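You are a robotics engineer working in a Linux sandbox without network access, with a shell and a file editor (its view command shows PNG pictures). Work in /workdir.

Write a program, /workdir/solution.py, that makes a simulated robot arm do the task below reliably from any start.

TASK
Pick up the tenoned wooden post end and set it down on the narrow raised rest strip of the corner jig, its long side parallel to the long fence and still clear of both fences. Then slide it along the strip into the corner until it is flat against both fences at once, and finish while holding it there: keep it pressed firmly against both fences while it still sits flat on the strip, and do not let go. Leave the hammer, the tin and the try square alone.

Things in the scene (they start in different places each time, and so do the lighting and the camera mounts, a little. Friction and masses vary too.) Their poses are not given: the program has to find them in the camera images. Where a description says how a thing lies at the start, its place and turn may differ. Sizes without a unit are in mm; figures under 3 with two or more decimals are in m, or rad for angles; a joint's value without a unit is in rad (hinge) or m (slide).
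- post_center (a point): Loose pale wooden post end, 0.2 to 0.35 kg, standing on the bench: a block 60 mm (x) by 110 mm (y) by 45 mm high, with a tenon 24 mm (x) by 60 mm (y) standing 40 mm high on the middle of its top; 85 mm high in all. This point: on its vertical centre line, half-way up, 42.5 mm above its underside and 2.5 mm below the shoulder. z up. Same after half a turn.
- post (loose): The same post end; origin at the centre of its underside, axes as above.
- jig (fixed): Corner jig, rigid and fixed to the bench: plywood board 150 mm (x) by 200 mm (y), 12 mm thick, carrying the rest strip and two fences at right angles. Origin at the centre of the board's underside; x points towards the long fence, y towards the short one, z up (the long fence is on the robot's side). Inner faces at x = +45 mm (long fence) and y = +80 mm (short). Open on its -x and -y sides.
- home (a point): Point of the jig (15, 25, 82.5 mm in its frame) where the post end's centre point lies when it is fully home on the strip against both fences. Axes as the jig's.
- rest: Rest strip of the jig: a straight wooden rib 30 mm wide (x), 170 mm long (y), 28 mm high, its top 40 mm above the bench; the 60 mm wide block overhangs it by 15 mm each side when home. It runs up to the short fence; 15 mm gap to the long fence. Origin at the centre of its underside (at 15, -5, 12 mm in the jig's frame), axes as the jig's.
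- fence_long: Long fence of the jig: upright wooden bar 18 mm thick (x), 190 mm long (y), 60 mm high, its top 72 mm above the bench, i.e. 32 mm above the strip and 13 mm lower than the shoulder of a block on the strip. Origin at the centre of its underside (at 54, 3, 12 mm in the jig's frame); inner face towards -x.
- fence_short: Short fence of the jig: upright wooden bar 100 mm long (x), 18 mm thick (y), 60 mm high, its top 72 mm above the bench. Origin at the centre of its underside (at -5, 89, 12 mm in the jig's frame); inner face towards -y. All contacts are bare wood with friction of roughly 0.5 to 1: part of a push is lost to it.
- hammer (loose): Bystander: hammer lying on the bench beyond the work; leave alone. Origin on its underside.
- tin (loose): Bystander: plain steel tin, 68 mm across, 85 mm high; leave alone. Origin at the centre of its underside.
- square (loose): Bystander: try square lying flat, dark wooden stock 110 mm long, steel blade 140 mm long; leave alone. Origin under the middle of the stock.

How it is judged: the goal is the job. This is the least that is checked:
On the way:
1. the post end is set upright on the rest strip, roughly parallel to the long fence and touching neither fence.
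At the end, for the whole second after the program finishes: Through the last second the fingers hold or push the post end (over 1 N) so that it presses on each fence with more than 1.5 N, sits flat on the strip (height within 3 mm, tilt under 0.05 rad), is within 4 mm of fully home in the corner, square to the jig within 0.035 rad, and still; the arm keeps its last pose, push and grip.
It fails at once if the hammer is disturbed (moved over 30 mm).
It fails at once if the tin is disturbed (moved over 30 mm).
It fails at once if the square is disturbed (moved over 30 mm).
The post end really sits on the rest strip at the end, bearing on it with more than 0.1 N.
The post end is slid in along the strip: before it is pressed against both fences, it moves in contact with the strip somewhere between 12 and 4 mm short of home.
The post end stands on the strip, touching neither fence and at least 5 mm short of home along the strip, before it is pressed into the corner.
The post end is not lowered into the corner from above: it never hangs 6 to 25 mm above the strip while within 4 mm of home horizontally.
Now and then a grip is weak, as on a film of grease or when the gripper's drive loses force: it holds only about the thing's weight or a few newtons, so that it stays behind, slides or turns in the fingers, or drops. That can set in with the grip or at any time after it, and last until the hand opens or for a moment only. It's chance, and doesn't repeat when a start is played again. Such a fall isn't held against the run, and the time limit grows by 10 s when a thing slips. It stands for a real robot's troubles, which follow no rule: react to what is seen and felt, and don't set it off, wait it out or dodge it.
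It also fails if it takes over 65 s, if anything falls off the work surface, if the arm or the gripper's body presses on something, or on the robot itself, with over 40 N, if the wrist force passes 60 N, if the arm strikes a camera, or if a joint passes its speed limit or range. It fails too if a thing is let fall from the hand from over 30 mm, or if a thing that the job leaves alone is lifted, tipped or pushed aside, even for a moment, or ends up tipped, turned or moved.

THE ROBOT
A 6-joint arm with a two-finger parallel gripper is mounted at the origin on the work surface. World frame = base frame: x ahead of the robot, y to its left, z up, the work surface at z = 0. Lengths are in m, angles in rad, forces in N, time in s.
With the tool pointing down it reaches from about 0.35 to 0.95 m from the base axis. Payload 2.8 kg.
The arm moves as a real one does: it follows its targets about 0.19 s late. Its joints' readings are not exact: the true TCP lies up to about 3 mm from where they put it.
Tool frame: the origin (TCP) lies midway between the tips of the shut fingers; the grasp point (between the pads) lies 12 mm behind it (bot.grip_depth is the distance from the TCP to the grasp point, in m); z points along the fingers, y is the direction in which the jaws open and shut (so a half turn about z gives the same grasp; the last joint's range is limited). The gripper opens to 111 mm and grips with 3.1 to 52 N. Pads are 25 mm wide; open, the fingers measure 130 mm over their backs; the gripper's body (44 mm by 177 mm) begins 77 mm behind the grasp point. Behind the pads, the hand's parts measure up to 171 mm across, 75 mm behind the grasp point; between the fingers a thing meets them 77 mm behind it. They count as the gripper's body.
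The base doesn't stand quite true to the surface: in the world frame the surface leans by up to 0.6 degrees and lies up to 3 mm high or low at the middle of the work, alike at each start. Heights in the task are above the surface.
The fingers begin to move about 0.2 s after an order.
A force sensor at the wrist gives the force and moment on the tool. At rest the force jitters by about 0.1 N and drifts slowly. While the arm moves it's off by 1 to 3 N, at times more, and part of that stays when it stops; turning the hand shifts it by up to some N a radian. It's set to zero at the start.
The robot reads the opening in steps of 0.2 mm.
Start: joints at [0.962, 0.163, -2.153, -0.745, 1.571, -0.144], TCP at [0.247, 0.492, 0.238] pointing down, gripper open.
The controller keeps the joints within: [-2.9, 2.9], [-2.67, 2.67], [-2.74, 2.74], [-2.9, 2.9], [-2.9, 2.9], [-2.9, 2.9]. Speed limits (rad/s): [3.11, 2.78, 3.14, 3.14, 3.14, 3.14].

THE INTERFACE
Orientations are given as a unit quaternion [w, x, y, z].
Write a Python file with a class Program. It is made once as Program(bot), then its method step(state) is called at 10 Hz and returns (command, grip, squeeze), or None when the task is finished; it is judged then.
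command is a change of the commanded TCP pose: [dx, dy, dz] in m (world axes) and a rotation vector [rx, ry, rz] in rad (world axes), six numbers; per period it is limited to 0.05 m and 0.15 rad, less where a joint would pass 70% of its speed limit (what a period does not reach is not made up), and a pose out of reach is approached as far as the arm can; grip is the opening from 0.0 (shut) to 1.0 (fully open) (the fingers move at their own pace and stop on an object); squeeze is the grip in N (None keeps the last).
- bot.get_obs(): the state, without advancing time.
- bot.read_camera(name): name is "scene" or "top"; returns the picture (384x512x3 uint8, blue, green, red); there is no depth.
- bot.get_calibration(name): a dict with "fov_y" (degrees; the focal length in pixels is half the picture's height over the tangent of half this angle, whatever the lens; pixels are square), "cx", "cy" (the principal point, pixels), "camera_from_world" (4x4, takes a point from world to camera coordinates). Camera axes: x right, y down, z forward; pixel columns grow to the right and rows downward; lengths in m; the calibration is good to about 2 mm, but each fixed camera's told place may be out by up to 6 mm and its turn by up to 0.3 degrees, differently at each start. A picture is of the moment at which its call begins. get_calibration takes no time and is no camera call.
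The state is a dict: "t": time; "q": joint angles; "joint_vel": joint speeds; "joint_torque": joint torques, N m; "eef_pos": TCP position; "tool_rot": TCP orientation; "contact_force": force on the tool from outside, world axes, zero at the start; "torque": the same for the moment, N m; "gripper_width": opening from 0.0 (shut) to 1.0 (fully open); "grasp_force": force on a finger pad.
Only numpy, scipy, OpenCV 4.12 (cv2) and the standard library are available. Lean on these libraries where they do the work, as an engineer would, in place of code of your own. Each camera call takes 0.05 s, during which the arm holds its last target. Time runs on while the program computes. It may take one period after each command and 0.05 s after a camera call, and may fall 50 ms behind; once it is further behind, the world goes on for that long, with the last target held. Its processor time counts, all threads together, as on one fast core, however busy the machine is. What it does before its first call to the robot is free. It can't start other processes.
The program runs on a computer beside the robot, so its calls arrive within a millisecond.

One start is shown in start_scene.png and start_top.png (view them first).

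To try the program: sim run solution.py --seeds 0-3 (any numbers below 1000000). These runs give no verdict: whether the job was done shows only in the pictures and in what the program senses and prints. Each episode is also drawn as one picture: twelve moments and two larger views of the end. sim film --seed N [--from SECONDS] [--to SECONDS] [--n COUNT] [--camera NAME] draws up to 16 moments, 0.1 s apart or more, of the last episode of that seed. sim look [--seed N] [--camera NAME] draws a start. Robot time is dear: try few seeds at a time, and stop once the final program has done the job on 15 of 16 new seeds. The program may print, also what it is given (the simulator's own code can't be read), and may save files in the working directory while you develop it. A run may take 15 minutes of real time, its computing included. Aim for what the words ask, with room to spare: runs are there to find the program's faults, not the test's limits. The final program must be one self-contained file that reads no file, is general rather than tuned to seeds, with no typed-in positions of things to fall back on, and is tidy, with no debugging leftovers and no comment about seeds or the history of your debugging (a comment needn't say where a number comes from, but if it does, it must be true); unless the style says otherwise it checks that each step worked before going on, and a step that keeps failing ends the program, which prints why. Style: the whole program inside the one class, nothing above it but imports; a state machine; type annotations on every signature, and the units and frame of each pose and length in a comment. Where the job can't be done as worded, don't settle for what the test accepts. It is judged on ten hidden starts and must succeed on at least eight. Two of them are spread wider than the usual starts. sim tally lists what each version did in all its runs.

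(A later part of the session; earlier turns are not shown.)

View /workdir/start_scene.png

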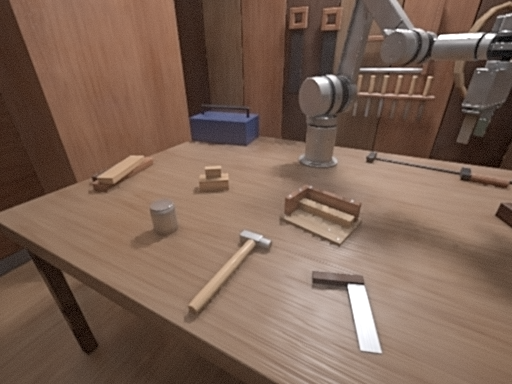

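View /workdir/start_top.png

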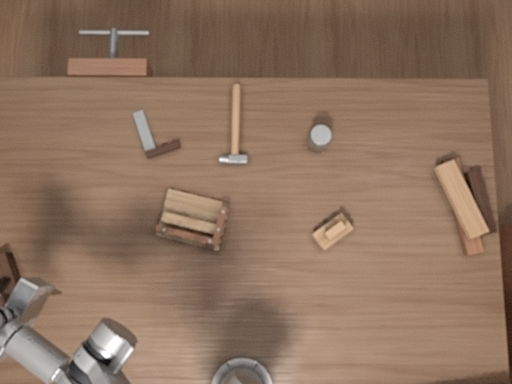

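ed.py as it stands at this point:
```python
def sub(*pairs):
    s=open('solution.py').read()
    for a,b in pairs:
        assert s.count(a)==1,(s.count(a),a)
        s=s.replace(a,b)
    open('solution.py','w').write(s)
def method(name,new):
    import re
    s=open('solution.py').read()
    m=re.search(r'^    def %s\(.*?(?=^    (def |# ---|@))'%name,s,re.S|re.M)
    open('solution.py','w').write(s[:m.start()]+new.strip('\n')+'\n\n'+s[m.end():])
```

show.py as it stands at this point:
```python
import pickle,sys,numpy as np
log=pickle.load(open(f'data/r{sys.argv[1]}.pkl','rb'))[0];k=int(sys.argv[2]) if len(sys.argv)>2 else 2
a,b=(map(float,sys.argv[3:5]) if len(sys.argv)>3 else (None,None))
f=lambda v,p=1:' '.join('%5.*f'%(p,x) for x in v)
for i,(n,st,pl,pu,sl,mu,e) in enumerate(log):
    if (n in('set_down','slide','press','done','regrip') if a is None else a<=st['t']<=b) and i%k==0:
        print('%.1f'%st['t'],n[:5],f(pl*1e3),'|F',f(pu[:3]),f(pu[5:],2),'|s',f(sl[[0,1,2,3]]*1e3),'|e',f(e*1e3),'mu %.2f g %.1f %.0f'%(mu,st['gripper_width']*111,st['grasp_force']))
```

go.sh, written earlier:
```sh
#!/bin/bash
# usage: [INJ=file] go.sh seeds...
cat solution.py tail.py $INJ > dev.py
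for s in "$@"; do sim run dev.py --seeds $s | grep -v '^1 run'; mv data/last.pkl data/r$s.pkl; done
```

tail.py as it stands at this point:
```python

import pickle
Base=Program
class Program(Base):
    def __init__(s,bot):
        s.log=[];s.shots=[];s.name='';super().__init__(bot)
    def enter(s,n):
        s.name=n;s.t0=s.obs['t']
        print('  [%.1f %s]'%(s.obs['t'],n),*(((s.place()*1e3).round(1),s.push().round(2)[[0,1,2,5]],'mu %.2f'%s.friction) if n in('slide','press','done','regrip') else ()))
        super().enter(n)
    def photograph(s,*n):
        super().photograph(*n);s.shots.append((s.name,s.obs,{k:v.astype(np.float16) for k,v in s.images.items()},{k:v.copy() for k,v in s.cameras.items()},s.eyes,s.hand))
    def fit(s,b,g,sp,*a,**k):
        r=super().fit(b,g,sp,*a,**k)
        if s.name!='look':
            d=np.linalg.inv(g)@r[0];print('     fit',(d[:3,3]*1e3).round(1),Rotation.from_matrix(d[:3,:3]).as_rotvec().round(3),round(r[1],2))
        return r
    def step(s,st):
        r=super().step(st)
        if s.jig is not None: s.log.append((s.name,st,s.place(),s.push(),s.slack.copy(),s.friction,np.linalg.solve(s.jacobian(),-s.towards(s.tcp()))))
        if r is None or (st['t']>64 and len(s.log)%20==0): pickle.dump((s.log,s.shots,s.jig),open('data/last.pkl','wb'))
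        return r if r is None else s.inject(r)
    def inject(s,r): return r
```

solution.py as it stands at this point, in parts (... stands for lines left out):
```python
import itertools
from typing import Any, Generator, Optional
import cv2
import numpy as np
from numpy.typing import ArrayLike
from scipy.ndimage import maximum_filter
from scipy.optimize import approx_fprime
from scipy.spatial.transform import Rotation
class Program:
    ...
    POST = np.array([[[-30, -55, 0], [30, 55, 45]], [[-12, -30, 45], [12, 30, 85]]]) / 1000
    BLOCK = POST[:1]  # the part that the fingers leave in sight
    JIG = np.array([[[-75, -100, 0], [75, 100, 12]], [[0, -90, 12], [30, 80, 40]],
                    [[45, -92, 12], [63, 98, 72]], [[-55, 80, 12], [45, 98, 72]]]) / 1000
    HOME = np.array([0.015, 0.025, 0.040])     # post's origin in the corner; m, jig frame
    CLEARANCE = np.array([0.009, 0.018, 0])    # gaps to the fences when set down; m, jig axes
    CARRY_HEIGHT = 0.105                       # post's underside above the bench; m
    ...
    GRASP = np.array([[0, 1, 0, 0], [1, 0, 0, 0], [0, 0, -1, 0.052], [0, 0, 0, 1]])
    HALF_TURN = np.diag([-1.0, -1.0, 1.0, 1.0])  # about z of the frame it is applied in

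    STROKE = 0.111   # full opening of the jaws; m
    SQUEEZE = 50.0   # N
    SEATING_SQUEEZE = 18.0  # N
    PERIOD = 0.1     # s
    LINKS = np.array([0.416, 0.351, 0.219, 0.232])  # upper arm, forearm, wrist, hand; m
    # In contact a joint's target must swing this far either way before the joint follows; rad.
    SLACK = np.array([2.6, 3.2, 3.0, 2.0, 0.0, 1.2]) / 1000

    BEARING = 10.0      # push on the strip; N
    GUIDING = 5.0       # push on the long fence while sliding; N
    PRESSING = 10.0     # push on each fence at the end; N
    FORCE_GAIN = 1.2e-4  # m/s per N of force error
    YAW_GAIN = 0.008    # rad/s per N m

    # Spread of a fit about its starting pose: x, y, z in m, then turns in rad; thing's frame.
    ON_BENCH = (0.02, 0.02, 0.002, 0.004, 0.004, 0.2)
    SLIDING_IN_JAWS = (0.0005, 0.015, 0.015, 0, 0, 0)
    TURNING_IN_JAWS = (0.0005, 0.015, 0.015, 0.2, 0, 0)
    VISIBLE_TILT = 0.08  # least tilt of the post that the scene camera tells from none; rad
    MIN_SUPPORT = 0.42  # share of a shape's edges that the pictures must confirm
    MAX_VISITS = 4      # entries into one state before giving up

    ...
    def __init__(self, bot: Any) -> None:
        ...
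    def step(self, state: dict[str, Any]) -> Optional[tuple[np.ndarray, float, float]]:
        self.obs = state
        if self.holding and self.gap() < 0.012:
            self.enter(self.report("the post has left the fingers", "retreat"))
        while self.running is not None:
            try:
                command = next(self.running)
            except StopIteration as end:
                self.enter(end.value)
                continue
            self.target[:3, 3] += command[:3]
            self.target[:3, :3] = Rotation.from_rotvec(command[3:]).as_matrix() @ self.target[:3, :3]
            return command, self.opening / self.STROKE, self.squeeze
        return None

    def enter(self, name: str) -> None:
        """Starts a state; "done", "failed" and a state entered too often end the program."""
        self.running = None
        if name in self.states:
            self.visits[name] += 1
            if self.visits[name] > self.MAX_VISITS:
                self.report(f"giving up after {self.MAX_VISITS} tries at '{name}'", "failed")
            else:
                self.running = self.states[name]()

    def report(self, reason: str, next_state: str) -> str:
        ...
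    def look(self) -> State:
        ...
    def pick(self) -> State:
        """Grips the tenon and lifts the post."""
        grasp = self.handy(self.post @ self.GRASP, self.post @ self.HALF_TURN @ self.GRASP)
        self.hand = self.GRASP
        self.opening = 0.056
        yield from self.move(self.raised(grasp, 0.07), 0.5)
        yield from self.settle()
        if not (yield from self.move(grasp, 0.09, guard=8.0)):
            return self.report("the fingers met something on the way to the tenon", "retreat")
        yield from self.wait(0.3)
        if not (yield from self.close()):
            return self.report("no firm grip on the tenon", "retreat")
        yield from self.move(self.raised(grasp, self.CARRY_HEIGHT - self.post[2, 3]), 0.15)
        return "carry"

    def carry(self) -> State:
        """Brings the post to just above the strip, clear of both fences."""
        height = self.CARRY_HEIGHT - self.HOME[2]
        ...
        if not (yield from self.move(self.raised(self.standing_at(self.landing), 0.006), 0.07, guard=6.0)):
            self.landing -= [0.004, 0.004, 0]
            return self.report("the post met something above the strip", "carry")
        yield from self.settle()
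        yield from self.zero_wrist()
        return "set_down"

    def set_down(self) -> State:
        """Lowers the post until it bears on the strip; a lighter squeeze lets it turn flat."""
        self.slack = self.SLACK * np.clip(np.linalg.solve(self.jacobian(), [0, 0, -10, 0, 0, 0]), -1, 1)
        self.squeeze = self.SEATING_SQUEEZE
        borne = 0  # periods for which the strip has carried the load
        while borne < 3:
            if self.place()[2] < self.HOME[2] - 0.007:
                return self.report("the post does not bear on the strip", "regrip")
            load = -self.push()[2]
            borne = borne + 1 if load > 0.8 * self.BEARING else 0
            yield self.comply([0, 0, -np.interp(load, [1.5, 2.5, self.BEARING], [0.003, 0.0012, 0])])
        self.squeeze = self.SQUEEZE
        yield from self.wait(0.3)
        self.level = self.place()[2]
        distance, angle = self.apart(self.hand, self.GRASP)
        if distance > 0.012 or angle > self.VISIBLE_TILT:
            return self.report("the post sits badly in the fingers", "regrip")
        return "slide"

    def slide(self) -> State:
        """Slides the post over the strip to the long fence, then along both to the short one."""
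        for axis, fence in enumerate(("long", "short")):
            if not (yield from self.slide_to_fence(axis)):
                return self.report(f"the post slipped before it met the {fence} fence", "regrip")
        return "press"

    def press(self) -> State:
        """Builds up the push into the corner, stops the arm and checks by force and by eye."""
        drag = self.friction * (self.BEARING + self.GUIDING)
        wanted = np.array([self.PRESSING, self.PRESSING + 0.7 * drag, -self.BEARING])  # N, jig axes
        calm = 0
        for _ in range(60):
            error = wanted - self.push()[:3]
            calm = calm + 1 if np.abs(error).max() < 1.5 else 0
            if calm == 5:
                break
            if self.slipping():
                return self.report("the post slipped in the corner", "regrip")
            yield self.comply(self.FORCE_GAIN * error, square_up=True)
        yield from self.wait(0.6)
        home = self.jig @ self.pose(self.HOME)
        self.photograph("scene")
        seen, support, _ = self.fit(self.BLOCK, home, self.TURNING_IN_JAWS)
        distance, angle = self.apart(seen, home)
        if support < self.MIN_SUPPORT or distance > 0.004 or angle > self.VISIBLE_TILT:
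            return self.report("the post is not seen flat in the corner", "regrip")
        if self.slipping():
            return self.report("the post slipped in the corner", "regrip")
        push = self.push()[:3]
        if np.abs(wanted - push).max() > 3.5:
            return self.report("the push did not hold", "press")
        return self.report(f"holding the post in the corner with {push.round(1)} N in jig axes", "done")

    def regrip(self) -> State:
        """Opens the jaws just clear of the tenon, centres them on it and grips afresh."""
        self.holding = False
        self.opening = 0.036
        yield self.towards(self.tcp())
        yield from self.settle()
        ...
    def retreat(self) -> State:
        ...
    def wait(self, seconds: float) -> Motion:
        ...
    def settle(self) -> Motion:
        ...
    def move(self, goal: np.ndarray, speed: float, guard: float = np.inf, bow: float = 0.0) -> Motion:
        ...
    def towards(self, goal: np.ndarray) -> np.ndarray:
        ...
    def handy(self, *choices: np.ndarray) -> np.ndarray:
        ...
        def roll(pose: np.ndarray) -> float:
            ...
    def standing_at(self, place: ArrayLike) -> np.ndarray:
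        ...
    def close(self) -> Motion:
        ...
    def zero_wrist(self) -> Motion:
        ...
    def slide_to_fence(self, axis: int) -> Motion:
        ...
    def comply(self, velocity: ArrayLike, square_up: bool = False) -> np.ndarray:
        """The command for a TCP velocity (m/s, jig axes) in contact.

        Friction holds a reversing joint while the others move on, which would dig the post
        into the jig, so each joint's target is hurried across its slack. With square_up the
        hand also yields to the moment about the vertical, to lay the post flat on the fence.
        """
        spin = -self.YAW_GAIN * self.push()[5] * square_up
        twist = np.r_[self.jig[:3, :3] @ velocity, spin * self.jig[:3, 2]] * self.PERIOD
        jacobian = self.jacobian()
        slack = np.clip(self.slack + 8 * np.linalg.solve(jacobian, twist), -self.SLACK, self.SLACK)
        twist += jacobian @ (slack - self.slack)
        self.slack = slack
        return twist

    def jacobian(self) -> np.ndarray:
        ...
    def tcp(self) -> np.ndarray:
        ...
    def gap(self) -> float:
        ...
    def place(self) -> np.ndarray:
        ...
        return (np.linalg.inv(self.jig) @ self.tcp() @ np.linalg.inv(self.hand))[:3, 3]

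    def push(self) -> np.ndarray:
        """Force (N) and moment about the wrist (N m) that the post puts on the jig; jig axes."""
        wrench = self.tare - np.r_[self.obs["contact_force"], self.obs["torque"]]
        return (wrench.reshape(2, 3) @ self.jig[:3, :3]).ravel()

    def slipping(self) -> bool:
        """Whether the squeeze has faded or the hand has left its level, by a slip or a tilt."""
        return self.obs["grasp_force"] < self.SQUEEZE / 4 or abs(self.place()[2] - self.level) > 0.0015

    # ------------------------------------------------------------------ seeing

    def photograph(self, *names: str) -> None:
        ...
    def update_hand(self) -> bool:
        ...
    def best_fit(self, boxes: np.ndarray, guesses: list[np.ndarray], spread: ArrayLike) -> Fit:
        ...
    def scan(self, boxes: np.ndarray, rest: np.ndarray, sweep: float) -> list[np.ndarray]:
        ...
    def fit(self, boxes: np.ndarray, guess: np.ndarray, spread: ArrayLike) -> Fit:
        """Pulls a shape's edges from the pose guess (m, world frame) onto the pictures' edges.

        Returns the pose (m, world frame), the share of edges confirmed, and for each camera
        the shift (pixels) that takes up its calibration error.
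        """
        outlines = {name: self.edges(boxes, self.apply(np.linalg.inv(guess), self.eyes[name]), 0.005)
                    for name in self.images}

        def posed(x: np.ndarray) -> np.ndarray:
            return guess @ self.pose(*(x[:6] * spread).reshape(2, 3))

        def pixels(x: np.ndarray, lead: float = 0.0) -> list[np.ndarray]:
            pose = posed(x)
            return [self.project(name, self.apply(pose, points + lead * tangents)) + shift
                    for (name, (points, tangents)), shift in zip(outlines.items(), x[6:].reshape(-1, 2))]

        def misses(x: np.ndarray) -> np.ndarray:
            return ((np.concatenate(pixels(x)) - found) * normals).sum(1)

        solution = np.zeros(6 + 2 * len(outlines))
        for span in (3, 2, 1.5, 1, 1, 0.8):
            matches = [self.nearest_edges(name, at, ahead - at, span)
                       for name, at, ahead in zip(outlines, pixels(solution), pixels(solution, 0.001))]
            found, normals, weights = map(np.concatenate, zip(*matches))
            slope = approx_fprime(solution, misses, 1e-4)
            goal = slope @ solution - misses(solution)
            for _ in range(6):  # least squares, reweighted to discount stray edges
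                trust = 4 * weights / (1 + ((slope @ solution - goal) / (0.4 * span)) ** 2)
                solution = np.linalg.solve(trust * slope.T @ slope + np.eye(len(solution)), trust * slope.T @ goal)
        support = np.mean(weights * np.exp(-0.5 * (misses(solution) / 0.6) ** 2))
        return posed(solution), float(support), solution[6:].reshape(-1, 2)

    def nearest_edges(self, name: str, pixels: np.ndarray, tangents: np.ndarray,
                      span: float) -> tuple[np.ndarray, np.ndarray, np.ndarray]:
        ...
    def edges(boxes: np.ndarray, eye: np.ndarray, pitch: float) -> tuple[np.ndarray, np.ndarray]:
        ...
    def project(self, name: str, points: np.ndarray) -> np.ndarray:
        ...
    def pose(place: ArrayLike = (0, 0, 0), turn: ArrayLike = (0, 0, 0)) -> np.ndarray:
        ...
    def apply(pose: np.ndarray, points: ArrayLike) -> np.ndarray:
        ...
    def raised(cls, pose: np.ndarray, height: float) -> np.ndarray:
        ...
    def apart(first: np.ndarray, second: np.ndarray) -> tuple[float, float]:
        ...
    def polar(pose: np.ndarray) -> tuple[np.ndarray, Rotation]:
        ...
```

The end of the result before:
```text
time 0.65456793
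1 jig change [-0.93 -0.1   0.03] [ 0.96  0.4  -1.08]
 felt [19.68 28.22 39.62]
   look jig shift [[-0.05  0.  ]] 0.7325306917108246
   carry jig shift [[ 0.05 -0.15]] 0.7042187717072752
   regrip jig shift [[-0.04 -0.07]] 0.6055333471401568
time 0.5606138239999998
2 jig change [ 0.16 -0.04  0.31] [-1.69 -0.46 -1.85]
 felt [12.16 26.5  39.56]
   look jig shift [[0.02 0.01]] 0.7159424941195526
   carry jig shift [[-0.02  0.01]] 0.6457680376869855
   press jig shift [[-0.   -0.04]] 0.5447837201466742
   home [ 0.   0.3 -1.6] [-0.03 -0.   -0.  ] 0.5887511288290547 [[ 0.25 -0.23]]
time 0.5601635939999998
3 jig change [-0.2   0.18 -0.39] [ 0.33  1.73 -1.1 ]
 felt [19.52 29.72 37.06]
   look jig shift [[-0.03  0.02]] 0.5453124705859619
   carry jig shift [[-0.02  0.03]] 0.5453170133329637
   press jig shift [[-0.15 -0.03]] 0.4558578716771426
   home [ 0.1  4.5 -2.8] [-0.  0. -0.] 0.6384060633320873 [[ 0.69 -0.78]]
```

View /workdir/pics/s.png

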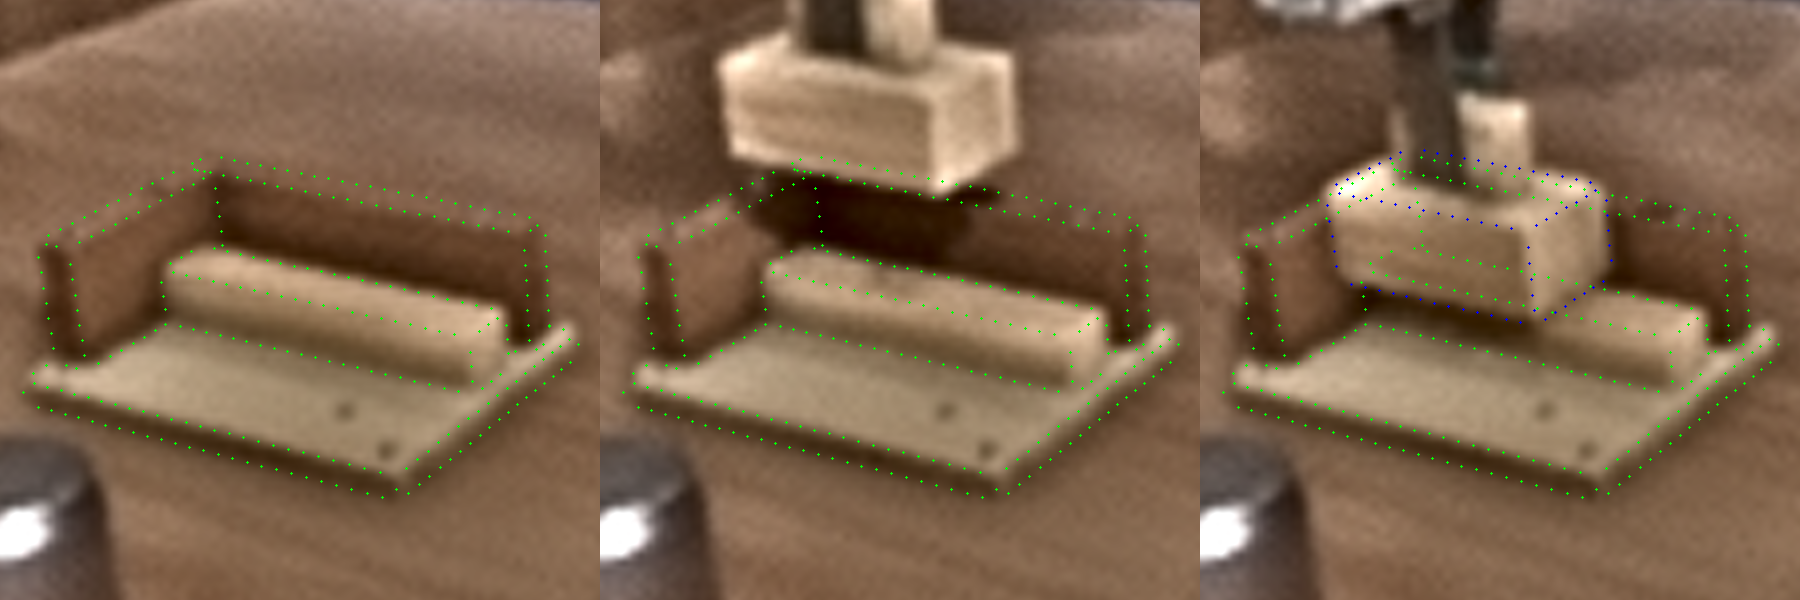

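```bash
cd /workdir; cat > e3.py <<'E'
from ed import *
sub(('''        the shift (pixels) that takes up its calibration error.
''','''        the shift (pixels) that takes up its disagreement with the other, if both are used.
'''),
('''        def posed(x''','''        play = 1.0 if len(outlines) > 1 else 0.0  # spread of the shifts; pixels

        def posed(x'''),
('lead * tangents)) + shift','lead * tangents)) + play * shift'),
('trust = 4 * weights /','trust = weights /'),
('(0.02, 0.02, 0.002, 0.004, 0.004, 0.2)','(0.02, 0.02, 0.002, 0.006, 0.006, 0.2)'),
('[2.6, 3.2, 3.0, 2.0, 0.0, 1.2]','[3.4, 3.7, 3.0, 2.4, 0.0, 1.3]'),
('GUIDING = 5.0 ','GUIDING = 7.0 '),
('PRESSING = 10.0     # push on each fence at the end; N','PRESSING = 13.0     # push on each fence and on the strip at the end; N'),
('''        self.obs = state
''','''        if self.state not in ("set_down", "slide", "press"):
            self.take_up_slack(state["q"] - self.obs["q"])
        self.obs = state
'''),
('''        self.running = None
''','''        self.state, self.running = name, None
'''),
('''        slack = np.clip(self.slack + 8 * np.linalg.solve(jacobian, twist), -self.SLACK, self.SLACK)
        twist += jacobian @ (slack - self.slack)
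        self.slack = slack
        return twist
''','''        return twist + jacobian @ self.take_up_slack(np.linalg.solve(jacobian, twist))

    def take_up_slack(self, turns: np.ndarray) -> np.ndarray:
        """Moves each joint's slack the way the joint turns (rad); returns the change (rad)."""
        before, self.slack = self.slack, np.clip(self.slack + 8 * turns, -self.SLACK, self.SLACK)
        return self.slack - before
'''),
('''        yield from self.move(self.raised(grasp, self.CARRY_HEIGHT - self.post[2, 3]), 0.15)
''','''        yield from self.move(self.raised(grasp, self.CARRY_HEIGHT - self.post[2, 3]), 0.15)
        if self.faded():
            yield from self.move(self.raised(grasp, 0.002), 0.1, guard=6.0)
            yield from self.settle()
            return self.report("the grip faded during the lift", "retreat")
'''),
('''    def slipping(self)''','''    def faded(self) -> bool:
        """Whether the fingers squeeze far less than they are told to."""
        return self.obs["grasp_force"] < 0.6 * self.SEATING_SQUEEZE

    def slipping(self)'''),
('return self.obs["grasp_force"] < self.SQUEEZE / 4 or abs','return self.faded() or abs'))
method('set_down','''
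    def set_down(self) -> State:
        """Lowers the post until it bears on the strip; a lighter squeeze lets it turn flat."""
        floor = self.HOME[2] - 0.009  # least height at which the post can still be held; m, jig frame
        borne = 0                     # periods for which the strip has carried the load
        while borne < 3:
            load, height = -self.push()[2], self.place()[2]
            if height < floor or (load > 1.5 and self.faded()):
                return self.report("the fingers cannot press the post on the strip", "regrip")
            if load > 2:
                self.squeeze, floor = self.SEATING_SQUEEZE, max(floor, height - 0.003)
            borne = borne + 1 if load > 0.8 * self.BEARING else 0
            yield self.comply([0, 0, 0 if borne else -np.interp(load, [1, 2], [0.003, 0.0012])])
        self.squeeze = self.SQUEEZE
        yield from self.wait(0.2)
        self.level = self.place()[2]
        distance, angle = self.apart(self.hand, self.GRASP)
        if distance > 0.012 or angle > self.VISIBLE_TILT:
            return self.report("the post sits badly in the fingers", "regrip")
        return "slide"
''')
method('press','''
    def press(self) -> State:
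        """Builds up the push into the corner, stops the arm and checks by force and by eye."""
        drag = self.friction * self.BEARING
        wanted = np.array([self.PRESSING, self.PRESSING + drag, -self.PRESSING])  # N, jig axes
        deadline = self.obs["t"] + 6
        still = 0  # periods for which the arm has rested with the push in range
        while still < 8:
            if self.slipping():
                return self.report("the post slipped in the corner", "regrip")
            if self.obs["t"] > deadline and not still:
                return self.report("the push does not settle", "press")
            error = wanted - self.push()[:3]
            # The joints stick and jump by several N, so closer control would only hunt.
            still = still + 1 if np.abs(error).max() < (5.5 if still else 4.0) else 0
            yield np.zeros(6) if still else self.comply(self.FORCE_GAIN * error, square_up=True)
        home = self.jig @ self.pose(self.HOME)
        self.photograph("scene")
        seen, support, _ = self.fit(self.BLOCK, home, self.TURNING_IN_JAWS)
        distance, angle = self.apart(seen, home)
        if support < self.MIN_SUPPORT or distance > 0.004 or angle > self.VISIBLE_TILT:
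            return self.report("the post is not seen flat in the corner", "regrip")
        yield np.zeros(6)
        push = self.push()[:3]
        if self.slipping() or np.abs(wanted - push).max() > 6:
            return self.report("the push did not hold", "press")
        return self.report(f"holding the post in the corner with {push.round(1)} N in jig axes", "done")
''')
E
python3 e3.py; sed -i 's/^import pickle$/import pickle;np.set_printoptions(suppress=True)/' tail.py; ./go.sh 2 4 5 6
```

```text
seed 2: ran (27.02 s, 0.72 s of it while the program computed)
  peaks (forces smoothed over 0.04 s; joint_speed as a share of its limit): {'wrist_N': 16.59, 'joint_speed': 0.3}
  printed:
      [0.0 look]
      [0.1 pick]
      [7.1 carry]
         fit [-0.   0.9 -0.3] [ 0.008 -0.    -0.   ] 0.67
         fit [-0.   0.9  9.6] [ 0.007 -0.    -0.   ] 0.66
         fit [-0.   1.2  2.2] [ 0.003 -0.    -0.   ] 0.39
         fit [-0.  -0.3 -0. ] [ 0.  0. -0.] 0.66
      [11.7 set_down]
      [14.6 slide] [ 5.3  5.9 40.3] [ -0.64  -1.15 -10.01  -0.03] mu 1.00
      [22.7 press] [13.6 24.8 40.6] [ 6.49  8.23 -7.03  0.01] mu 0.25
         fit [ 0.   0.1 -0.4] [-0.023 -0.     0.   ] 0.59
    25.7 s: holding the post in the corner with [ 9.3 11.8 -9.6] N in jig axes -> done
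      [25.7 done] [13.4 24.7 41. ] [ 9.33 11.8  -9.61  0.03] mu 0.25
seed 2 drawn, picture: /workdir/pics/film_20_2.png
seed 4: ran (30.02 s, 0.72 s of it while the program computed)
  peaks (forces smoothed over 0.04 s; joint_speed as a share of its limit): {'wrist_N': 20.1, 'joint_speed': 0.27}
  printed:
      [0.0 look]
      [0.1 pick]
      [7.7 carry]
         fit [-0.1  1.9  3. ] [-0.001  0.    -0.   ] 0.54
         fit [-0.   2.1 -3.1] [ 0.014 -0.    -0.   ] 0.25
         fit [-0.   2.8 -1.7] [ 0.033 -0.    -0.   ] 0.37
         fit [-0.1  0.  -0. ] [ 0. -0. -0.] 0.54
      [12.6 set_down]
      [14.2 slide] [ 5.7  6.7 44. ] [ -2.19  -1.52 -10.58   0.04] mu 1.00
    15.2 s: the post slipped before it met the long fence -> regrip
      [15.2 regrip] [ 9.7  3.9 46. ] [ 0.09 -0.34  0.32 -0.01] mu 1.00
         fit [ 0.1 -0.7  3.9] [0. 0. 0.] 0.53
         fit [ 0.  -4.   4.4] [0. 0. 0.] 0.41
      [18.0 set_down]
      [19.1 slide] [ 9.   2.6 38.1] [ -3.58  -2.7  -11.67   0.  ] mu 1.00
      [24.7 press] [10.2 22.8 38.3] [ 7.26  8.95 -6.82  0.01] mu 0.36
         fit [ 0.  -0.3  0.5] [-0.008  0.    -0.   ] 0.58
    28.7 s: holding the post in the corner with [ 10.   14.3 -10.4] N in jig axes -> done
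      [28.7 done] [10.1 22.7 38.5] [ 10.04  14.29 -10.37   0.04] mu 0.36
seed 4 drawn, picture: /workdir/pics/film_21_4.png
seed 5: ran (34.41 s, 0.71 s of it while the program computed)
  peaks (forces smoothed over 0.04 s; joint_speed as a share of its limit): {'wrist_N': 26.97, 'joint_speed': 0.24}
  printed:
      [0.0 look]
      [0.1 pick]
      [6.3 carry]
         fit [ 0.  -0.1  2.4] [ 0.011  0.    -0.   ] 0.72
         fit [ 0.  -2.7  9. ] [-0.086 -0.    -0.   ] 0.57
         fit [ 0.  -1.5  5.6] [-0.05  0.   -0.  ] 0.36
         fit [ 0.  -0.4 -0. ] [ 0. -0. -0.] 0.7
      [11.8 set_down]
    16.4 s: the fingers cannot press the post on the strip -> regrip
      [16.4 regrip] [ 6.1  7.1 36.6] [-1.88 -0.21 -6.7   0.  ] mu 1.00
         fit [ 0.   0.3 -1.5] [ 0. -0.  0.] 0.67
         fit [-0.  11.9 -1.6] [ 0. -0.  0.] 0.68
      [19.1 set_down]
      [19.9 slide] [ 5.8  7.  40.4] [ -5.27   2.38 -25.69  -0.02] mu 1.00
      [30.2 press] [17.8 29.6 40.3] [  5.72   8.08 -11.4    0.04] mu 0.27
         fit [0.  1.3 0.1] [ 0. -0.  0.] 0.64
    33.1 s: holding the post in the corner with [  9.9  13.9 -10.8] N in jig axes -> done
      [33.1 done] [17.8 29.6 40.4] [  9.92  13.95 -10.75   0.03] mu 0.27
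seed 5 drawn, picture: /workdir/pics/film_22_5.png
seed 6: ran (29.15 s, 0.65 s of it while the program computed)
  peaks (forces smoothed over 0.04 s; joint_speed as a share of its limit): {'wrist_N': 18.78, 'joint_speed': 0.42}
  printed:
      [0.0 look]
      [0.1 pick]
      [7.7 carry]
         fit [ 0.  -1.4 -0.8] [-0.011  0.    -0.   ] 0.67
         fit [ 0.  -1.3  9.2] [-0.011  0.    -0.   ] 0.67
         fit [-0.  -0.  -4.7] [ 0.05 -0.    0.  ] 0.34
         fit [0.  0.5 0.1] [ 0.  0. -0.] 0.65
      [12.2 set_down]
      [14.9 slide] [ 5.   7.4 40.5] [ -1.96  -0.43 -10.87   0.03] mu 1.00
      [23.6 press] [15.8 25.7 40.7] [ 6.74  7.14 -8.46  0.07] mu 0.24
         fit [ 0.  -1.1  1. ] [-0.024  0.    -0.   ] 0.58
    27.9 s: holding the post in the corner with [ 10.7  13.2 -10.5] N in jig axes -> done
      [27.9 done] [15.6 25.7 41.1] [ 10.71  13.22 -10.53   0.06] mu 0.24
seed 6 drawn, picture: /workdir/pics/film_23_6.png
```

```bash
cd /workdir; python3 show.py 4 1 12.6 15.6; echo; python3 show.py 5 2 13.4 20.4; python3 show.py 6 2 21 28
```

```text
12.6 set_d   5.9   6.9  46.0 |F  -0.2  -0.0  -0.2  0.01 |s  -3.2   3.7  -3.0  -2.4 |e   0.0  -0.0  -0.1  -1.0   0.0   0.1 mu 1.00 g 23.9 50
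12.7 set_d   6.1   7.0  45.5 |F  -0.2   0.1  -0.1 -0.00 |s  -3.2   3.7  -3.0  -2.4 |e   0.0  -0.1  -0.2  -1.7   0.0   0.1 mu 1.00 g 23.9 50
12.8 set_d   6.1   7.0  45.3 |F  -0.0  -0.2  -0.1 -0.00 |s  -3.1   3.7  -3.0  -2.4 |e   0.1   0.3  -0.3  -2.3  -0.0   0.1 mu 1.00 g 23.9 50
12.9 set_d   5.9   6.9  45.4 |F  -0.2  -0.4  -0.5 -0.00 |s  -3.1   3.7  -3.0  -2.4 |e   0.1   0.7  -0.4  -2.0   0.0   0.1 mu 1.00 g 23.9 50
13.0 set_d   5.8   6.8  45.4 |F  -0.2  -0.3  -0.4 -0.01 |s  -3.1   3.7  -3.0  -2.4 |e   0.1   0.9  -0.4  -1.6  -0.0   0.2 mu 1.00 g 23.9 50
13.1 set_d   5.7   6.8  45.1 |F   0.1  -0.2   0.1  0.00 |s  -3.1   3.7  -3.0  -2.4 |e   0.2   0.9  -0.5  -1.7   0.0   0.1 mu 1.00 g 23.9 50
13.2 set_d   6.2   7.0  44.5 |F  -0.2  -0.3   0.3  0.01 |s  -3.0   3.7  -3.0  -2.4 |e   0.2   1.1   0.5  -1.8  -0.0   0.2 mu 1.00 g 23.9 50
13.3 set_d   6.2   7.1  44.2 |F  -0.9  -0.2  -2.9  0.01 |s  -3.0   3.7  -3.0  -2.4 |e   0.2   0.7   0.7  -1.1   0.0   0.2 mu 1.00 g 23.9 50
13.4 set_d   6.1   6.9  44.1 |F  -1.0   0.4  -3.9  0.03 |s  -3.0   3.7  -3.0  -2.4 |e   0.2   0.5   0.6  -0.5  -0.1   0.2 mu 1.00 g 23.9 18
13.5 set_d   6.0   6.9  44.0 |F  -1.5  -0.7  -6.1  0.03 |s  -3.0   3.7  -3.0  -2.4 |e   0.2   0.5   0.6  -0.1  -0.1   0.2 mu 1.00 g 23.9 18
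13.6 set_d   5.9   6.8  44.0 |F  -2.2  -0.8  -7.9  0.03 |s  -3.0   3.7  -3.0  -2.4 |e   0.2   0.6   0.5  -0.0  -0.2   0.2 mu 1.00 g 23.9 18
13.7 set_d   5.8   6.7  44.1 |F  -2.6  -1.4  -9.8  0.00 |s  -3.0   3.7  -3.0  -2.4 |e   0.2   0.4   0.5   0.5  -0.1   0.2 mu 1.00 g 23.9 18
13.8 set_d   5.7   6.7  44.1 |F  -2.7  -1.6 -10.4  0.02 |s  -3.0   3.7  -3.0  -2.4 |e   0.2   0.3   0.4   0.9  -0.1   0.2 mu 1.00 g 23.9 18
13.9 set_d   5.7   6.7  44.0 |F  -2.7  -1.4 -10.7  0.01 |s  -3.0   3.7  -3.0  -2.4 |e   0.2   0.2   0.5   1.1  -0.1   0.2 mu 1.00 g 23.9 18
14.0 set_d   5.7   6.7  44.0 |F  -2.9  -1.6 -10.8  0.02 |s  -3.0   3.7  -3.0  -2.4 |e   0.3   0.2   0.5   1.2  -0.1   0.3 mu 1.00 g 23.9 18
14.1 set_d   5.7   6.7  44.0 |F  -2.6  -1.6 -10.6  0.04 |s  -3.0   3.7  -3.0  -2.4 |e   0.3   0.1   0.5   1.3  -0.1   0.2 mu 1.00 g 23.9 50
14.2 slide   5.7   6.7  44.0 |F  -2.2  -1.5 -10.6  0.04 |s  -1.2   0.9  -3.0  -2.4 |e   2.3  -3.0  -0.3   0.9  -0.1   2.3 mu 1.00 g 23.9 50
14.3 slide   5.7   6.7  44.1 |F  -2.4  -1.7 -10.5  0.03 |s   0.7  -1.8  -3.0  -2.4 |e   4.3  -6.1  -1.1   0.5  -0.1   3.1 mu 1.00 g 23.9 50
14.4 slide   5.7   6.7  44.0 |F  -2.4  -1.7 -10.8  0.05 |s   2.5  -3.7  -3.0  -2.4 |e   6.4  -8.3  -1.8  -0.0  -0.1   3.3 mu 1.00 g 23.9 50
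14.5 slide   5.7   6.7  44.0 |F  -2.3  -1.5 -10.5  0.05 |s   3.4  -3.7  -3.0  -2.4 |e   7.6  -8.6  -2.6  -0.4  -0.1   3.5 mu 1.00 g 23.9 50
14.6 slide   5.7   6.7  44.0 |F  -2.3  -1.6 -10.7  0.03 |s   3.4  -3.7  -3.0  -2.4 |e   7.8  -9.0  -3.4  -0.9  -0.1   3.8 mu 1.00 g 23.9 50
14.7 slide   5.6   6.7  44.1 |F  -1.0  -0.5  -6.7  0.03 |s   3.4  -3.7  -3.0  -2.4 |e   8.0  -9.3  -4.1  -0.9  -0.1   4.0 mu 1.00 g 23.9 50
14.8 slide   5.7   6.7  44.1 |F   1.1   1.1  -8.1 -0.07 |s   3.4  -3.7  -3.0  -2.4 |e   8.2  -9.5  -4.0   0.2  -0.1   3.5 mu 1.00 g 23.9 50
14.9 slide   5.7   6.7  44.1 |F   1.8   2.0  -7.7 -0.10 |s   3.4  -3.7  -3.0  -2.4 |e   8.4  -9.8  -4.1   0.7  -0.1   3.4 mu 1.00 g 23.9 50
15.0 slide   6.7   6.6  44.1 |F   1.5  -1.2  -3.1 -0.06 |s   3.4  -3.7  -3.0  -2.4 |e   7.7  -8.8  -3.2  -0.0   0.0   2.4 mu 1.00 g 23.9 50
15.1 slide   8.7   5.4  44.7 |F   0.0   0.1   0.6 -0.01 |s   3.4  -3.7  -3.0  -2.4 |e   5.0  -6.5  -1.5  -0.8  -0.2   1.7 mu 1.00 g 23.9 50
15.2 regri   9.7   3.9  46.0 |F   0.1  -0.3   0.3 -0.01 |s   3.4  -3.7  -3.0  -2.4 |e   0.0   0.0  -0.0  -0.0  -0.0   0.0 mu 1.00 g 23.9 50
15.3 regri   9.8   3.1  47.1 |F   2.9  -0.6   1.2  0.12 |s   3.4  -3.7  -3.0  -2.4 |e  -1.1   1.7   0.1   0.1   0.2  -0.8 mu 1.00 g 23.9 50
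15.4 regri   9.8   3.1  47.2 |F   2.5  -0.4   0.7  0.12 |s   3.3  -3.7  -3.0  -2.0 |e  -1.1   1.8   0.2   0.0   0.1  -0.8 mu 1.00 g 23.9 50
15.5 regri   9.8   3.0  47.3 |F   0.2  -0.5  -2.8  0.00 |s   3.4  -3.7  -2.4  -2.4 |e  -1.2   1.9   0.1   0.1   0.0  -0.7 mu 1.00 g 31.4 0

13.5 set_d   6.0   7.1  41.3 |F  -0.2  -0.4   0.0 -0.00 |s  -3.0   3.7  -3.0  -2.4 |e   0.3   1.7  -0.6  -2.9  -0.0   0.2 mu 1.00 g 23.9 50
13.7 set_d   6.0   7.1  40.6 |F  -0.3  -0.1   0.4 -0.01 |s  -3.0   3.7  -3.0  -2.4 |e   0.3   1.7  -0.5  -2.8   0.0   0.2 mu 1.00 g 23.9 50
13.9 set_d   6.5   6.9  39.7 |F   0.2  -0.1  -0.1 -0.00 |s  -3.0   3.7  -3.0  -2.4 |e   0.3   1.7   0.4  -2.9   0.1  -0.4 mu 1.00 g 23.9 50
14.1 set_d   6.2   7.0  39.5 |F  -1.4  -0.4  -5.5 -0.04 |s  -3.0   3.7  -3.0  -2.4 |e   0.3   0.8   0.3  -1.0   0.1  -0.3 mu 1.00 g 23.9 18
14.3 set_d   6.0   7.1  39.3 |F  -0.3  -0.1  -6.6 -0.03 |s  -3.0   3.7  -3.0  -2.4 |e   0.4   0.2   0.3   0.3   0.1  -0.4 mu 1.00 g 23.9 18
14.5 set_d   6.0   7.1  39.1 |F   1.3  -0.2  -6.4 -0.02 |s  -3.0   3.7  -3.0  -2.4 |e   0.3   0.2   0.1  -0.2   0.0  -0.4 mu 1.00 g 23.9 18
14.7 set_d   6.2   7.0  38.7 |F   1.5  -0.0  -6.8  0.01 |s  -3.0   3.7  -3.0  -2.4 |e   0.3   0.1   0.1  -0.8   0.0  -0.4 mu 1.00 g 23.9 18
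14.9 set_d   6.2   7.0  38.4 |F   1.3   0.0  -6.7 -0.01 |s  -3.0   3.7  -3.0  -2.4 |e   0.4   0.1   0.0  -1.0   0.0  -0.4 mu 1.00 g 23.9 18
15.1 set_d   6.2   7.0  38.1 |F   1.1  -0.1  -6.7  0.01 |s  -3.0   3.7  -3.0  -2.4 |e   0.3   0.0  -0.1  -1.2   0.0  -0.3 mu 1.00 g 23.9 18
15.3 set_d   6.2   7.0  37.8 |F   0.8  -0.2  -6.6 -0.01 |s  -3.0   3.7  -3.0  -2.4 |e   0.3   0.0  -0.1  -1.2   0.0  -0.4 mu 1.00 g 23.9 18
15.5 set_d   6.2   7.0  37.6 |F   0.5  -0.2  -6.4  0.00 |s  -2.9   3.7  -3.0  -2.4 |e   0.4   0.0  -0.1  -1.3  -0.0  -0.3 mu 1.00 g 23.9 18
15.7 set_d   6.2   7.0  37.4 |F  -0.1  -0.2  -6.4  0.01 |s  -2.9   3.7  -3.0  -2.4 |e   0.3   0.0  -0.2  -1.4   0.1  -0.3 mu 1.00 g 23.9 18
15.9 set_d   6.2   7.1  37.1 |F  -0.9  -0.0  -6.6 -0.01 |s  -2.9   3.7  -3.0  -2.4 |e   0.4  -0.0  -0.2  -1.4   0.1  -0.3 mu 1.00 g 23.9 18
16.1 set_d   6.2   7.1  36.9 |F  -1.3   0.1  -6.6 -0.02 |s  -2.9   3.7  -3.0  -2.4 |e   0.4   0.0  -0.3  -1.4   0.1  -0.3 mu 1.00 g 23.9 18
16.3 set_d   6.2   7.1  36.7 |F  -1.4  -0.1  -6.6  0.00 |s  -2.9   3.7  -3.0  -2.4 |e   0.4  -0.0  -0.3  -1.4   0.1  -0.3 mu 1.00 g 23.9 18
16.5 regri   6.1   7.1  36.5 |F  -1.6   0.0  -6.7  0.00 |s  -3.4   3.7  -2.9  -2.4 |e   0.1  -0.4  -0.0   0.4   0.1  -0.0 mu 1.00 g 23.9 18
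16.7 regri   6.3   7.0  36.0 |F  -0.0   0.3  -2.9 -0.01 |s  -2.5   3.7  -3.0  -2.2 |e  -0.0  -1.2   0.1   0.4  -0.0  -0.0 mu 1.00 g 31.4 0
16.9 regri   6.4   7.0  36.0 |F  -0.5   0.1  -2.9  0.00 |s  -2.6   3.6  -2.7  -2.0 |e  -0.0  -1.3   0.0   0.4  -0.0  -0.0 mu 1.00 g 36.0 0
17.1 regri   6.3   7.5  33.6 |F  -0.3  -0.1  -2.9 -0.01 |s  -2.8   3.6  -2.6  -1.8 |e   0.6 -10.2  -0.2   9.2  -0.2   0.1 mu 1.00 g 36.0 0
17.4 regri   6.4   7.4  33.6 |F  -0.3  -0.1  -2.7 -0.00 |s  -2.3   3.7  -3.0  -2.1 |e   1.1 -20.4  -0.3  18.5  -0.5   0.2 mu 1.00 g 36.0 0
17.6 regri   6.5   7.7  38.0 |F  -0.8  -0.2  -2.6 -0.00 |s  -2.9  -3.7  -2.6   2.4 |e   1.2  -6.4  -0.2   5.7   0.4   0.0 mu 1.00 g 36.0 0
17.8 regri   6.2   7.8  40.1 |F  -0.4  -0.1  -2.2  0.00 |s  -3.1  -3.7  -2.8   2.4 |e   1.2  -0.4  -0.2   1.3   0.4  -0.4 mu 1.00 g 36.0 0
18.0 regri   6.5   7.6  39.9 |F  -0.1  -0.1  -2.5  0.01 |s  -2.4  -3.7  -2.9   2.4 |e   0.0   0.0   0.0   0.0   0.0   0.0 mu 1.00 g 36.0 0
18.2 regri   6.6   7.5  39.8 |F  -0.0  -0.2  -2.2  0.01 |s  -2.3  -3.3  -2.8   2.4 |e  -0.0  -0.1  -0.0  -0.4   0.0  -0.0 mu 1.00 g 36.0 0
18.4 regri   6.6   7.6  39.8 |F  -0.1  -0.2  -0.1 -0.02 |s  -2.6  -3.3  -2.7   2.4 |e   0.0  -0.0  -0.0  -0.4   0.0  -0.0 mu 1.00 g 36.0 0
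18.6 regri   6.3   7.7  40.5 |F  -0.1  -0.0  -0.2 -0.01 |s  -2.3  -3.7  -2.8   2.4 |e  -0.0   1.4  -0.0  -0.6   0.0  -0.0 mu 1.00 g 28.3 0
18.8 regri   6.3   7.7  40.5 |F   0.2  -0.2  -0.3 -0.01 |s  -2.8  -3.7  -2.7   2.4 |e   0.1   1.4  -0.0  -0.6   0.0  -0.0 mu 1.00 g 23.9 50
19.0 regri   6.2   7.2  40.5 |F  -0.7  -0.7  -0.5  0.00 |s   3.4  -3.7  -2.7   2.2 |e  -1.0   1.4  -0.0  -0.6   0.1  -0.0 mu 1.00 g 23.9 50
19.2 set_d   6.1   6.9  40.5 |F  -0.6  -0.7  -0.7 -0.03 |s   3.4   3.7  -3.0  -2.4 |e  -1.5  10.5  -0.4  -6.5   0.0   0.0 mu 1.00 g 23.9 50
19.4 set_d   6.3   6.9  40.4 |F  -0.3  -0.5 -10.7 -0.01 |s   3.4   3.7  -3.0  -2.4 |e  -1.5  10.8  -0.1  -6.6   0.0   0.1 mu 1.00 g 23.9 18
19.6 set_d   5.9   7.0  40.4 |F  -6.4   3.4 -26.5 -0.00 |s   3.4   3.7  -3.0  -2.4 |e  -1.5   9.7  -0.2  -4.2  -0.1   0.0 mu 1.00 g 23.9 18
19.8 set_d   5.9   7.0  40.3 |F  -5.3   2.4 -25.7 -0.03 |s   3.4   3.7  -3.0  -2.4 |e  -1.5   9.5  -0.1  -3.9  -0.0   0.0 mu 1.00 g 23.9 50
20.0 slide   5.8   7.0  40.4 |F  -5.6   2.0 -25.5 -0.03 |s  -0.1  -3.7  -3.0  -1.0 |e  -5.5   0.5  -1.8  -2.3   0.0  -2.7 mu 1.00 g 23.9 50
20.2 slide   5.8   7.0  40.4 |F  -5.3   2.4 -25.7 -0.04 |s  -3.4  -3.7  -3.0   0.4 |e  -9.2  -1.4  -3.4  -0.7   0.0  -3.1 mu 1.00 g 23.9 50
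21.1 slide  15.7  18.6  40.7 |F   6.3   2.6  -6.8  0.03 |s  -3.4  -3.7  -3.0  -2.4 |e  -3.6  -8.4  -4.0   2.4  -0.7  -5.6 mu 0.24 g 23.9 50
21.2 slide  15.7  19.5  40.7 |F   5.5   3.4  -7.7  0.03 |s  -3.4  -3.7  -3.0  -2.4 |e  -3.3  -8.4  -3.8   2.5  -0.7  -5.3 mu 0.24 g 23.9 50
21.4 slide  15.7  20.2  40.6 |F   5.1   3.2  -8.8  0.03 |s  -3.4  -3.7  -3.0  -2.4 |e  -3.1  -8.4  -3.7   2.7  -0.7  -5.0 mu 0.24 g 23.9 50
21.6 slide  15.7  20.9  40.7 |F   5.1   3.2  -8.7  0.03 |s  -3.4  -3.7  -3.0  -2.4 |e  -2.9  -8.3  -3.7   2.8  -0.7  -4.9 mu 0.23 g 23.9 50
21.9 slide  15.7  21.4  40.7 |F   5.4   3.4  -9.0  0.03 |s  -3.4  -3.7  -3.0  -2.4 |e  -3.0  -8.3  -3.7   2.9  -0.7  -4.9 mu 0.23 g 23.9 50
22.1 slide  15.8  22.1  40.7 |F   5.6   3.3  -8.6  0.04 |s  -3.4  -3.7  -3.0  -2.4 |e  -3.0  -8.3  -3.7   2.9  -0.6  -4.8 mu 0.23 g 23.9 50
22.2 slide  15.7  22.7  40.7 |F   5.5   3.6  -8.8  0.02 |s  -3.4  -3.7  -3.0  -2.4 |e  -3.0  -8.3  -3.8   3.0  -0.7  -4.9 mu 0.23 g 23.9 50
22.4 slide  15.7  23.3  40.7 |F   5.3   3.4  -8.7  0.02 |s  -3.4  -3.7  -3.0  -2.4 |e  -3.0  -8.3  -3.8   3.0  -0.6  -4.9 mu 0.23 g 23.9 50
22.6 slide  15.7  23.9  40.7 |F   5.5   3.8  -8.5  0.01 |s  -3.4  -3.7  -3.0  -2.4 |e  -3.0  -8.3  -3.9   3.1  -0.7  -4.9 mu 0.24 g 23.9 50
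22.9 slide  15.8  24.4  40.7 |F   5.6   3.5  -8.6  0.02 |s  -3.4  -3.7  -3.0  -2.4 |e  -3.0  -8.3  -3.9   3.1  -0.6  -4.9 mu 0.24 g 23.9 50
23.1 slide  15.7  25.1  40.7 |F   5.5   3.6  -9.3  0.01 |s  -3.4  -3.7  -3.0  -2.4 |e  -3.0  -8.3  -3.9   3.2  -0.6  -4.9 mu 0.25 g 23.9 50
23.2 slide  15.8  25.6  40.6 |F   5.8   3.5  -9.1 -0.01 |s  -3.4  -3.7  -3.0  -2.4 |e  -3.0  -8.3  -3.9   3.3  -0.6  -4.9 mu 0.24 g 23.9 50
23.4 slide  15.7  25.8  40.7 |F   6.6   6.1  -8.3  0.03 |s  -3.4  -3.7  -3.0  -2.4 |e  -3.4  -8.2  -4.0   3.4  -1.5  -4.9 mu 0.24 g 23.9 50
23.6 press  15.8  25.8  40.7 |F   6.6   8.1  -8.5  0.08 |s  -3.4  -3.2  -3.0  -2.4 |e  -3.1  -7.6  -4.2   3.3  -2.8  -4.3 mu 0.24 g 23.9 50
23.9 press  15.8  25.7  40.8 |F   7.1   9.1  -8.9  0.11 |s  -3.4  -2.8  -3.0  -2.4 |e  -3.0  -7.1  -4.3   3.5  -3.4  -4.0 mu 0.24 g 23.9 50
24.1 press  15.7  25.8  40.8 |F   8.2   9.6  -8.2  0.08 |s  -3.4  -1.9  -3.0  -2.4 |e  -3.1  -6.1  -4.4   3.8  -3.7  -3.9 mu 0.24 g 23.9 50
24.2 press  15.7  25.7  40.8 |F   8.7  10.2  -7.9  0.09 |s  -3.4  -0.6  -3.0  -2.4 |e  -3.1  -4.7  -4.5   3.9  -4.0  -3.9 mu 0.24 g 23.9 50
24.4 press  15.7  25.8  40.9 |F   9.2  10.5  -7.5  0.08 |s  -3.4   1.0  -3.0  -2.4 |e  -3.2  -2.9  -4.5   4.1  -4.3  -3.8 mu 0.24 g 23.9 50
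24.6 press  15.7  25.8  40.9 |F   9.9  11.0  -7.3  0.09 |s  -3.4   2.9  -3.0  -2.4 |e  -3.2  -0.7  -4.5   4.2  -4.6  -3.8 mu 0.24 g 23.9 50
24.9 press  15.7  25.8  41.0 |F  10.1  11.3  -6.8  0.06 |s  -3.4   3.7  -3.0  -2.4 |e  -3.3   0.3  -4.5   4.3  -4.7  -3.8 mu 0.24 g 23.9 50
25.1 press  15.7  25.8  41.0 |F  10.3  11.7  -6.9  0.04 |s  -3.4   3.7  -3.0  -2.4 |e  -3.3   0.6  -4.6   4.3  -4.9  -3.8 mu 0.24 g 23.9 50
25.2 press  15.7  25.8  41.0 |F  10.4  11.7  -6.7  0.04 |s  -3.4   3.7  -3.0  -2.4 |e  -3.3   0.9  -4.5   4.3  -5.1  -3.8 mu 0.24 g 23.9 50
25.4 press  15.7  25.7  41.1 |F  10.7  12.2  -6.4  0.05 |s  -3.4   3.7  -3.0  -2.4 |e  -3.4   1.3  -4.5   4.4  -5.3  -3.8 mu 0.24 g 23.9 50
25.6 press  15.7  25.8  41.1 |F  10.9  12.4  -6.0  0.06 |s  -3.4   3.7  -3.0  -2.4 |e  -3.4   1.6  -4.6   4.2  -5.5  -3.7 mu 0.24 g 23.9 50
25.9 press  15.7  25.8  41.1 |F  10.7  12.6  -5.7  0.04 |s  -3.4   3.7  -3.0  -2.4 |e  -3.4   2.0  -4.5   4.2  -5.7  -3.7 mu 0.24 g 23.9 50
26.1 press  15.7  25.8  41.1 |F  11.1  12.6  -5.4  0.05 |s  -3.4   3.7  -3.0  -2.4 |e  -3.4   2.3  -4.5   4.2  -5.8  -3.7 mu 0.24 g 23.9 50
26.2 press  15.7  25.8  41.1 |F   8.4  12.5 -10.0  0.02 |s  -3.4   3.7  -3.0  -2.4 |e  -3.4   2.4  -4.5   4.4  -5.9  -3.7 mu 0.24 g 23.9 50
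26.4 press  15.6  25.7  41.0 |F   5.4  12.8 -14.2  0.02 |s  -3.4   1.1  -3.0  -2.4 |e  -3.5  -1.0  -4.9   5.3  -6.1  -3.8 mu 0.24 g 23.9 50
26.6 press  15.6  25.7  41.0 |F   7.9  13.3 -12.5  0.03 |s  -3.4  -0.3  -3.0  -2.4 |e  -3.6  -2.5  -5.1   5.5  -6.2  -3.8 mu 0.24 g 23.9 50
26.9 press  15.6  25.7  41.1 |F   9.9  13.2 -11.3  0.04 |s  -3.4  -0.5  -3.0  -2.4 |e  -3.6  -2.8  -5.0   6.0  -6.1  -3.8 mu 0.24 g 23.9 50
27.1 press  15.6  25.7  41.1 |F  10.6  13.2 -10.9  0.05 |s  -3.4  -0.5  -3.0  -2.4 |e  -3.6  -2.8  -4.9   6.3  -6.1  -3.7 mu 0.24 g 23.9 50
27.2 press  15.6  25.7  41.1 |F  10.7  13.2 -10.6  0.04 |s  -3.4  -0.5  -3.0  -2.4 |e  -3.6  -2.8  -4.8   6.3  -6.1  -3.8 mu 0.24 g 23.9 50
27.4 press  15.6  25.7  41.1 |F  10.8  13.2 -10.5  0.06 |s  -3.4  -0.5  -3.0  -2.4 |e  -3.7  -2.9  -4.8   6.3  -6.1  -3.8 mu 0.24 g 23.9 50
27.6 press  15.6  25.7  41.1 |F  10.8  13.3 -10.5  0.05 |s  -3.4  -0.5  -3.0  -2.4 |e  -3.6  -2.8  -4.9   6.3  -6.1  -3.8 mu 0.24 g 23.9 50
```

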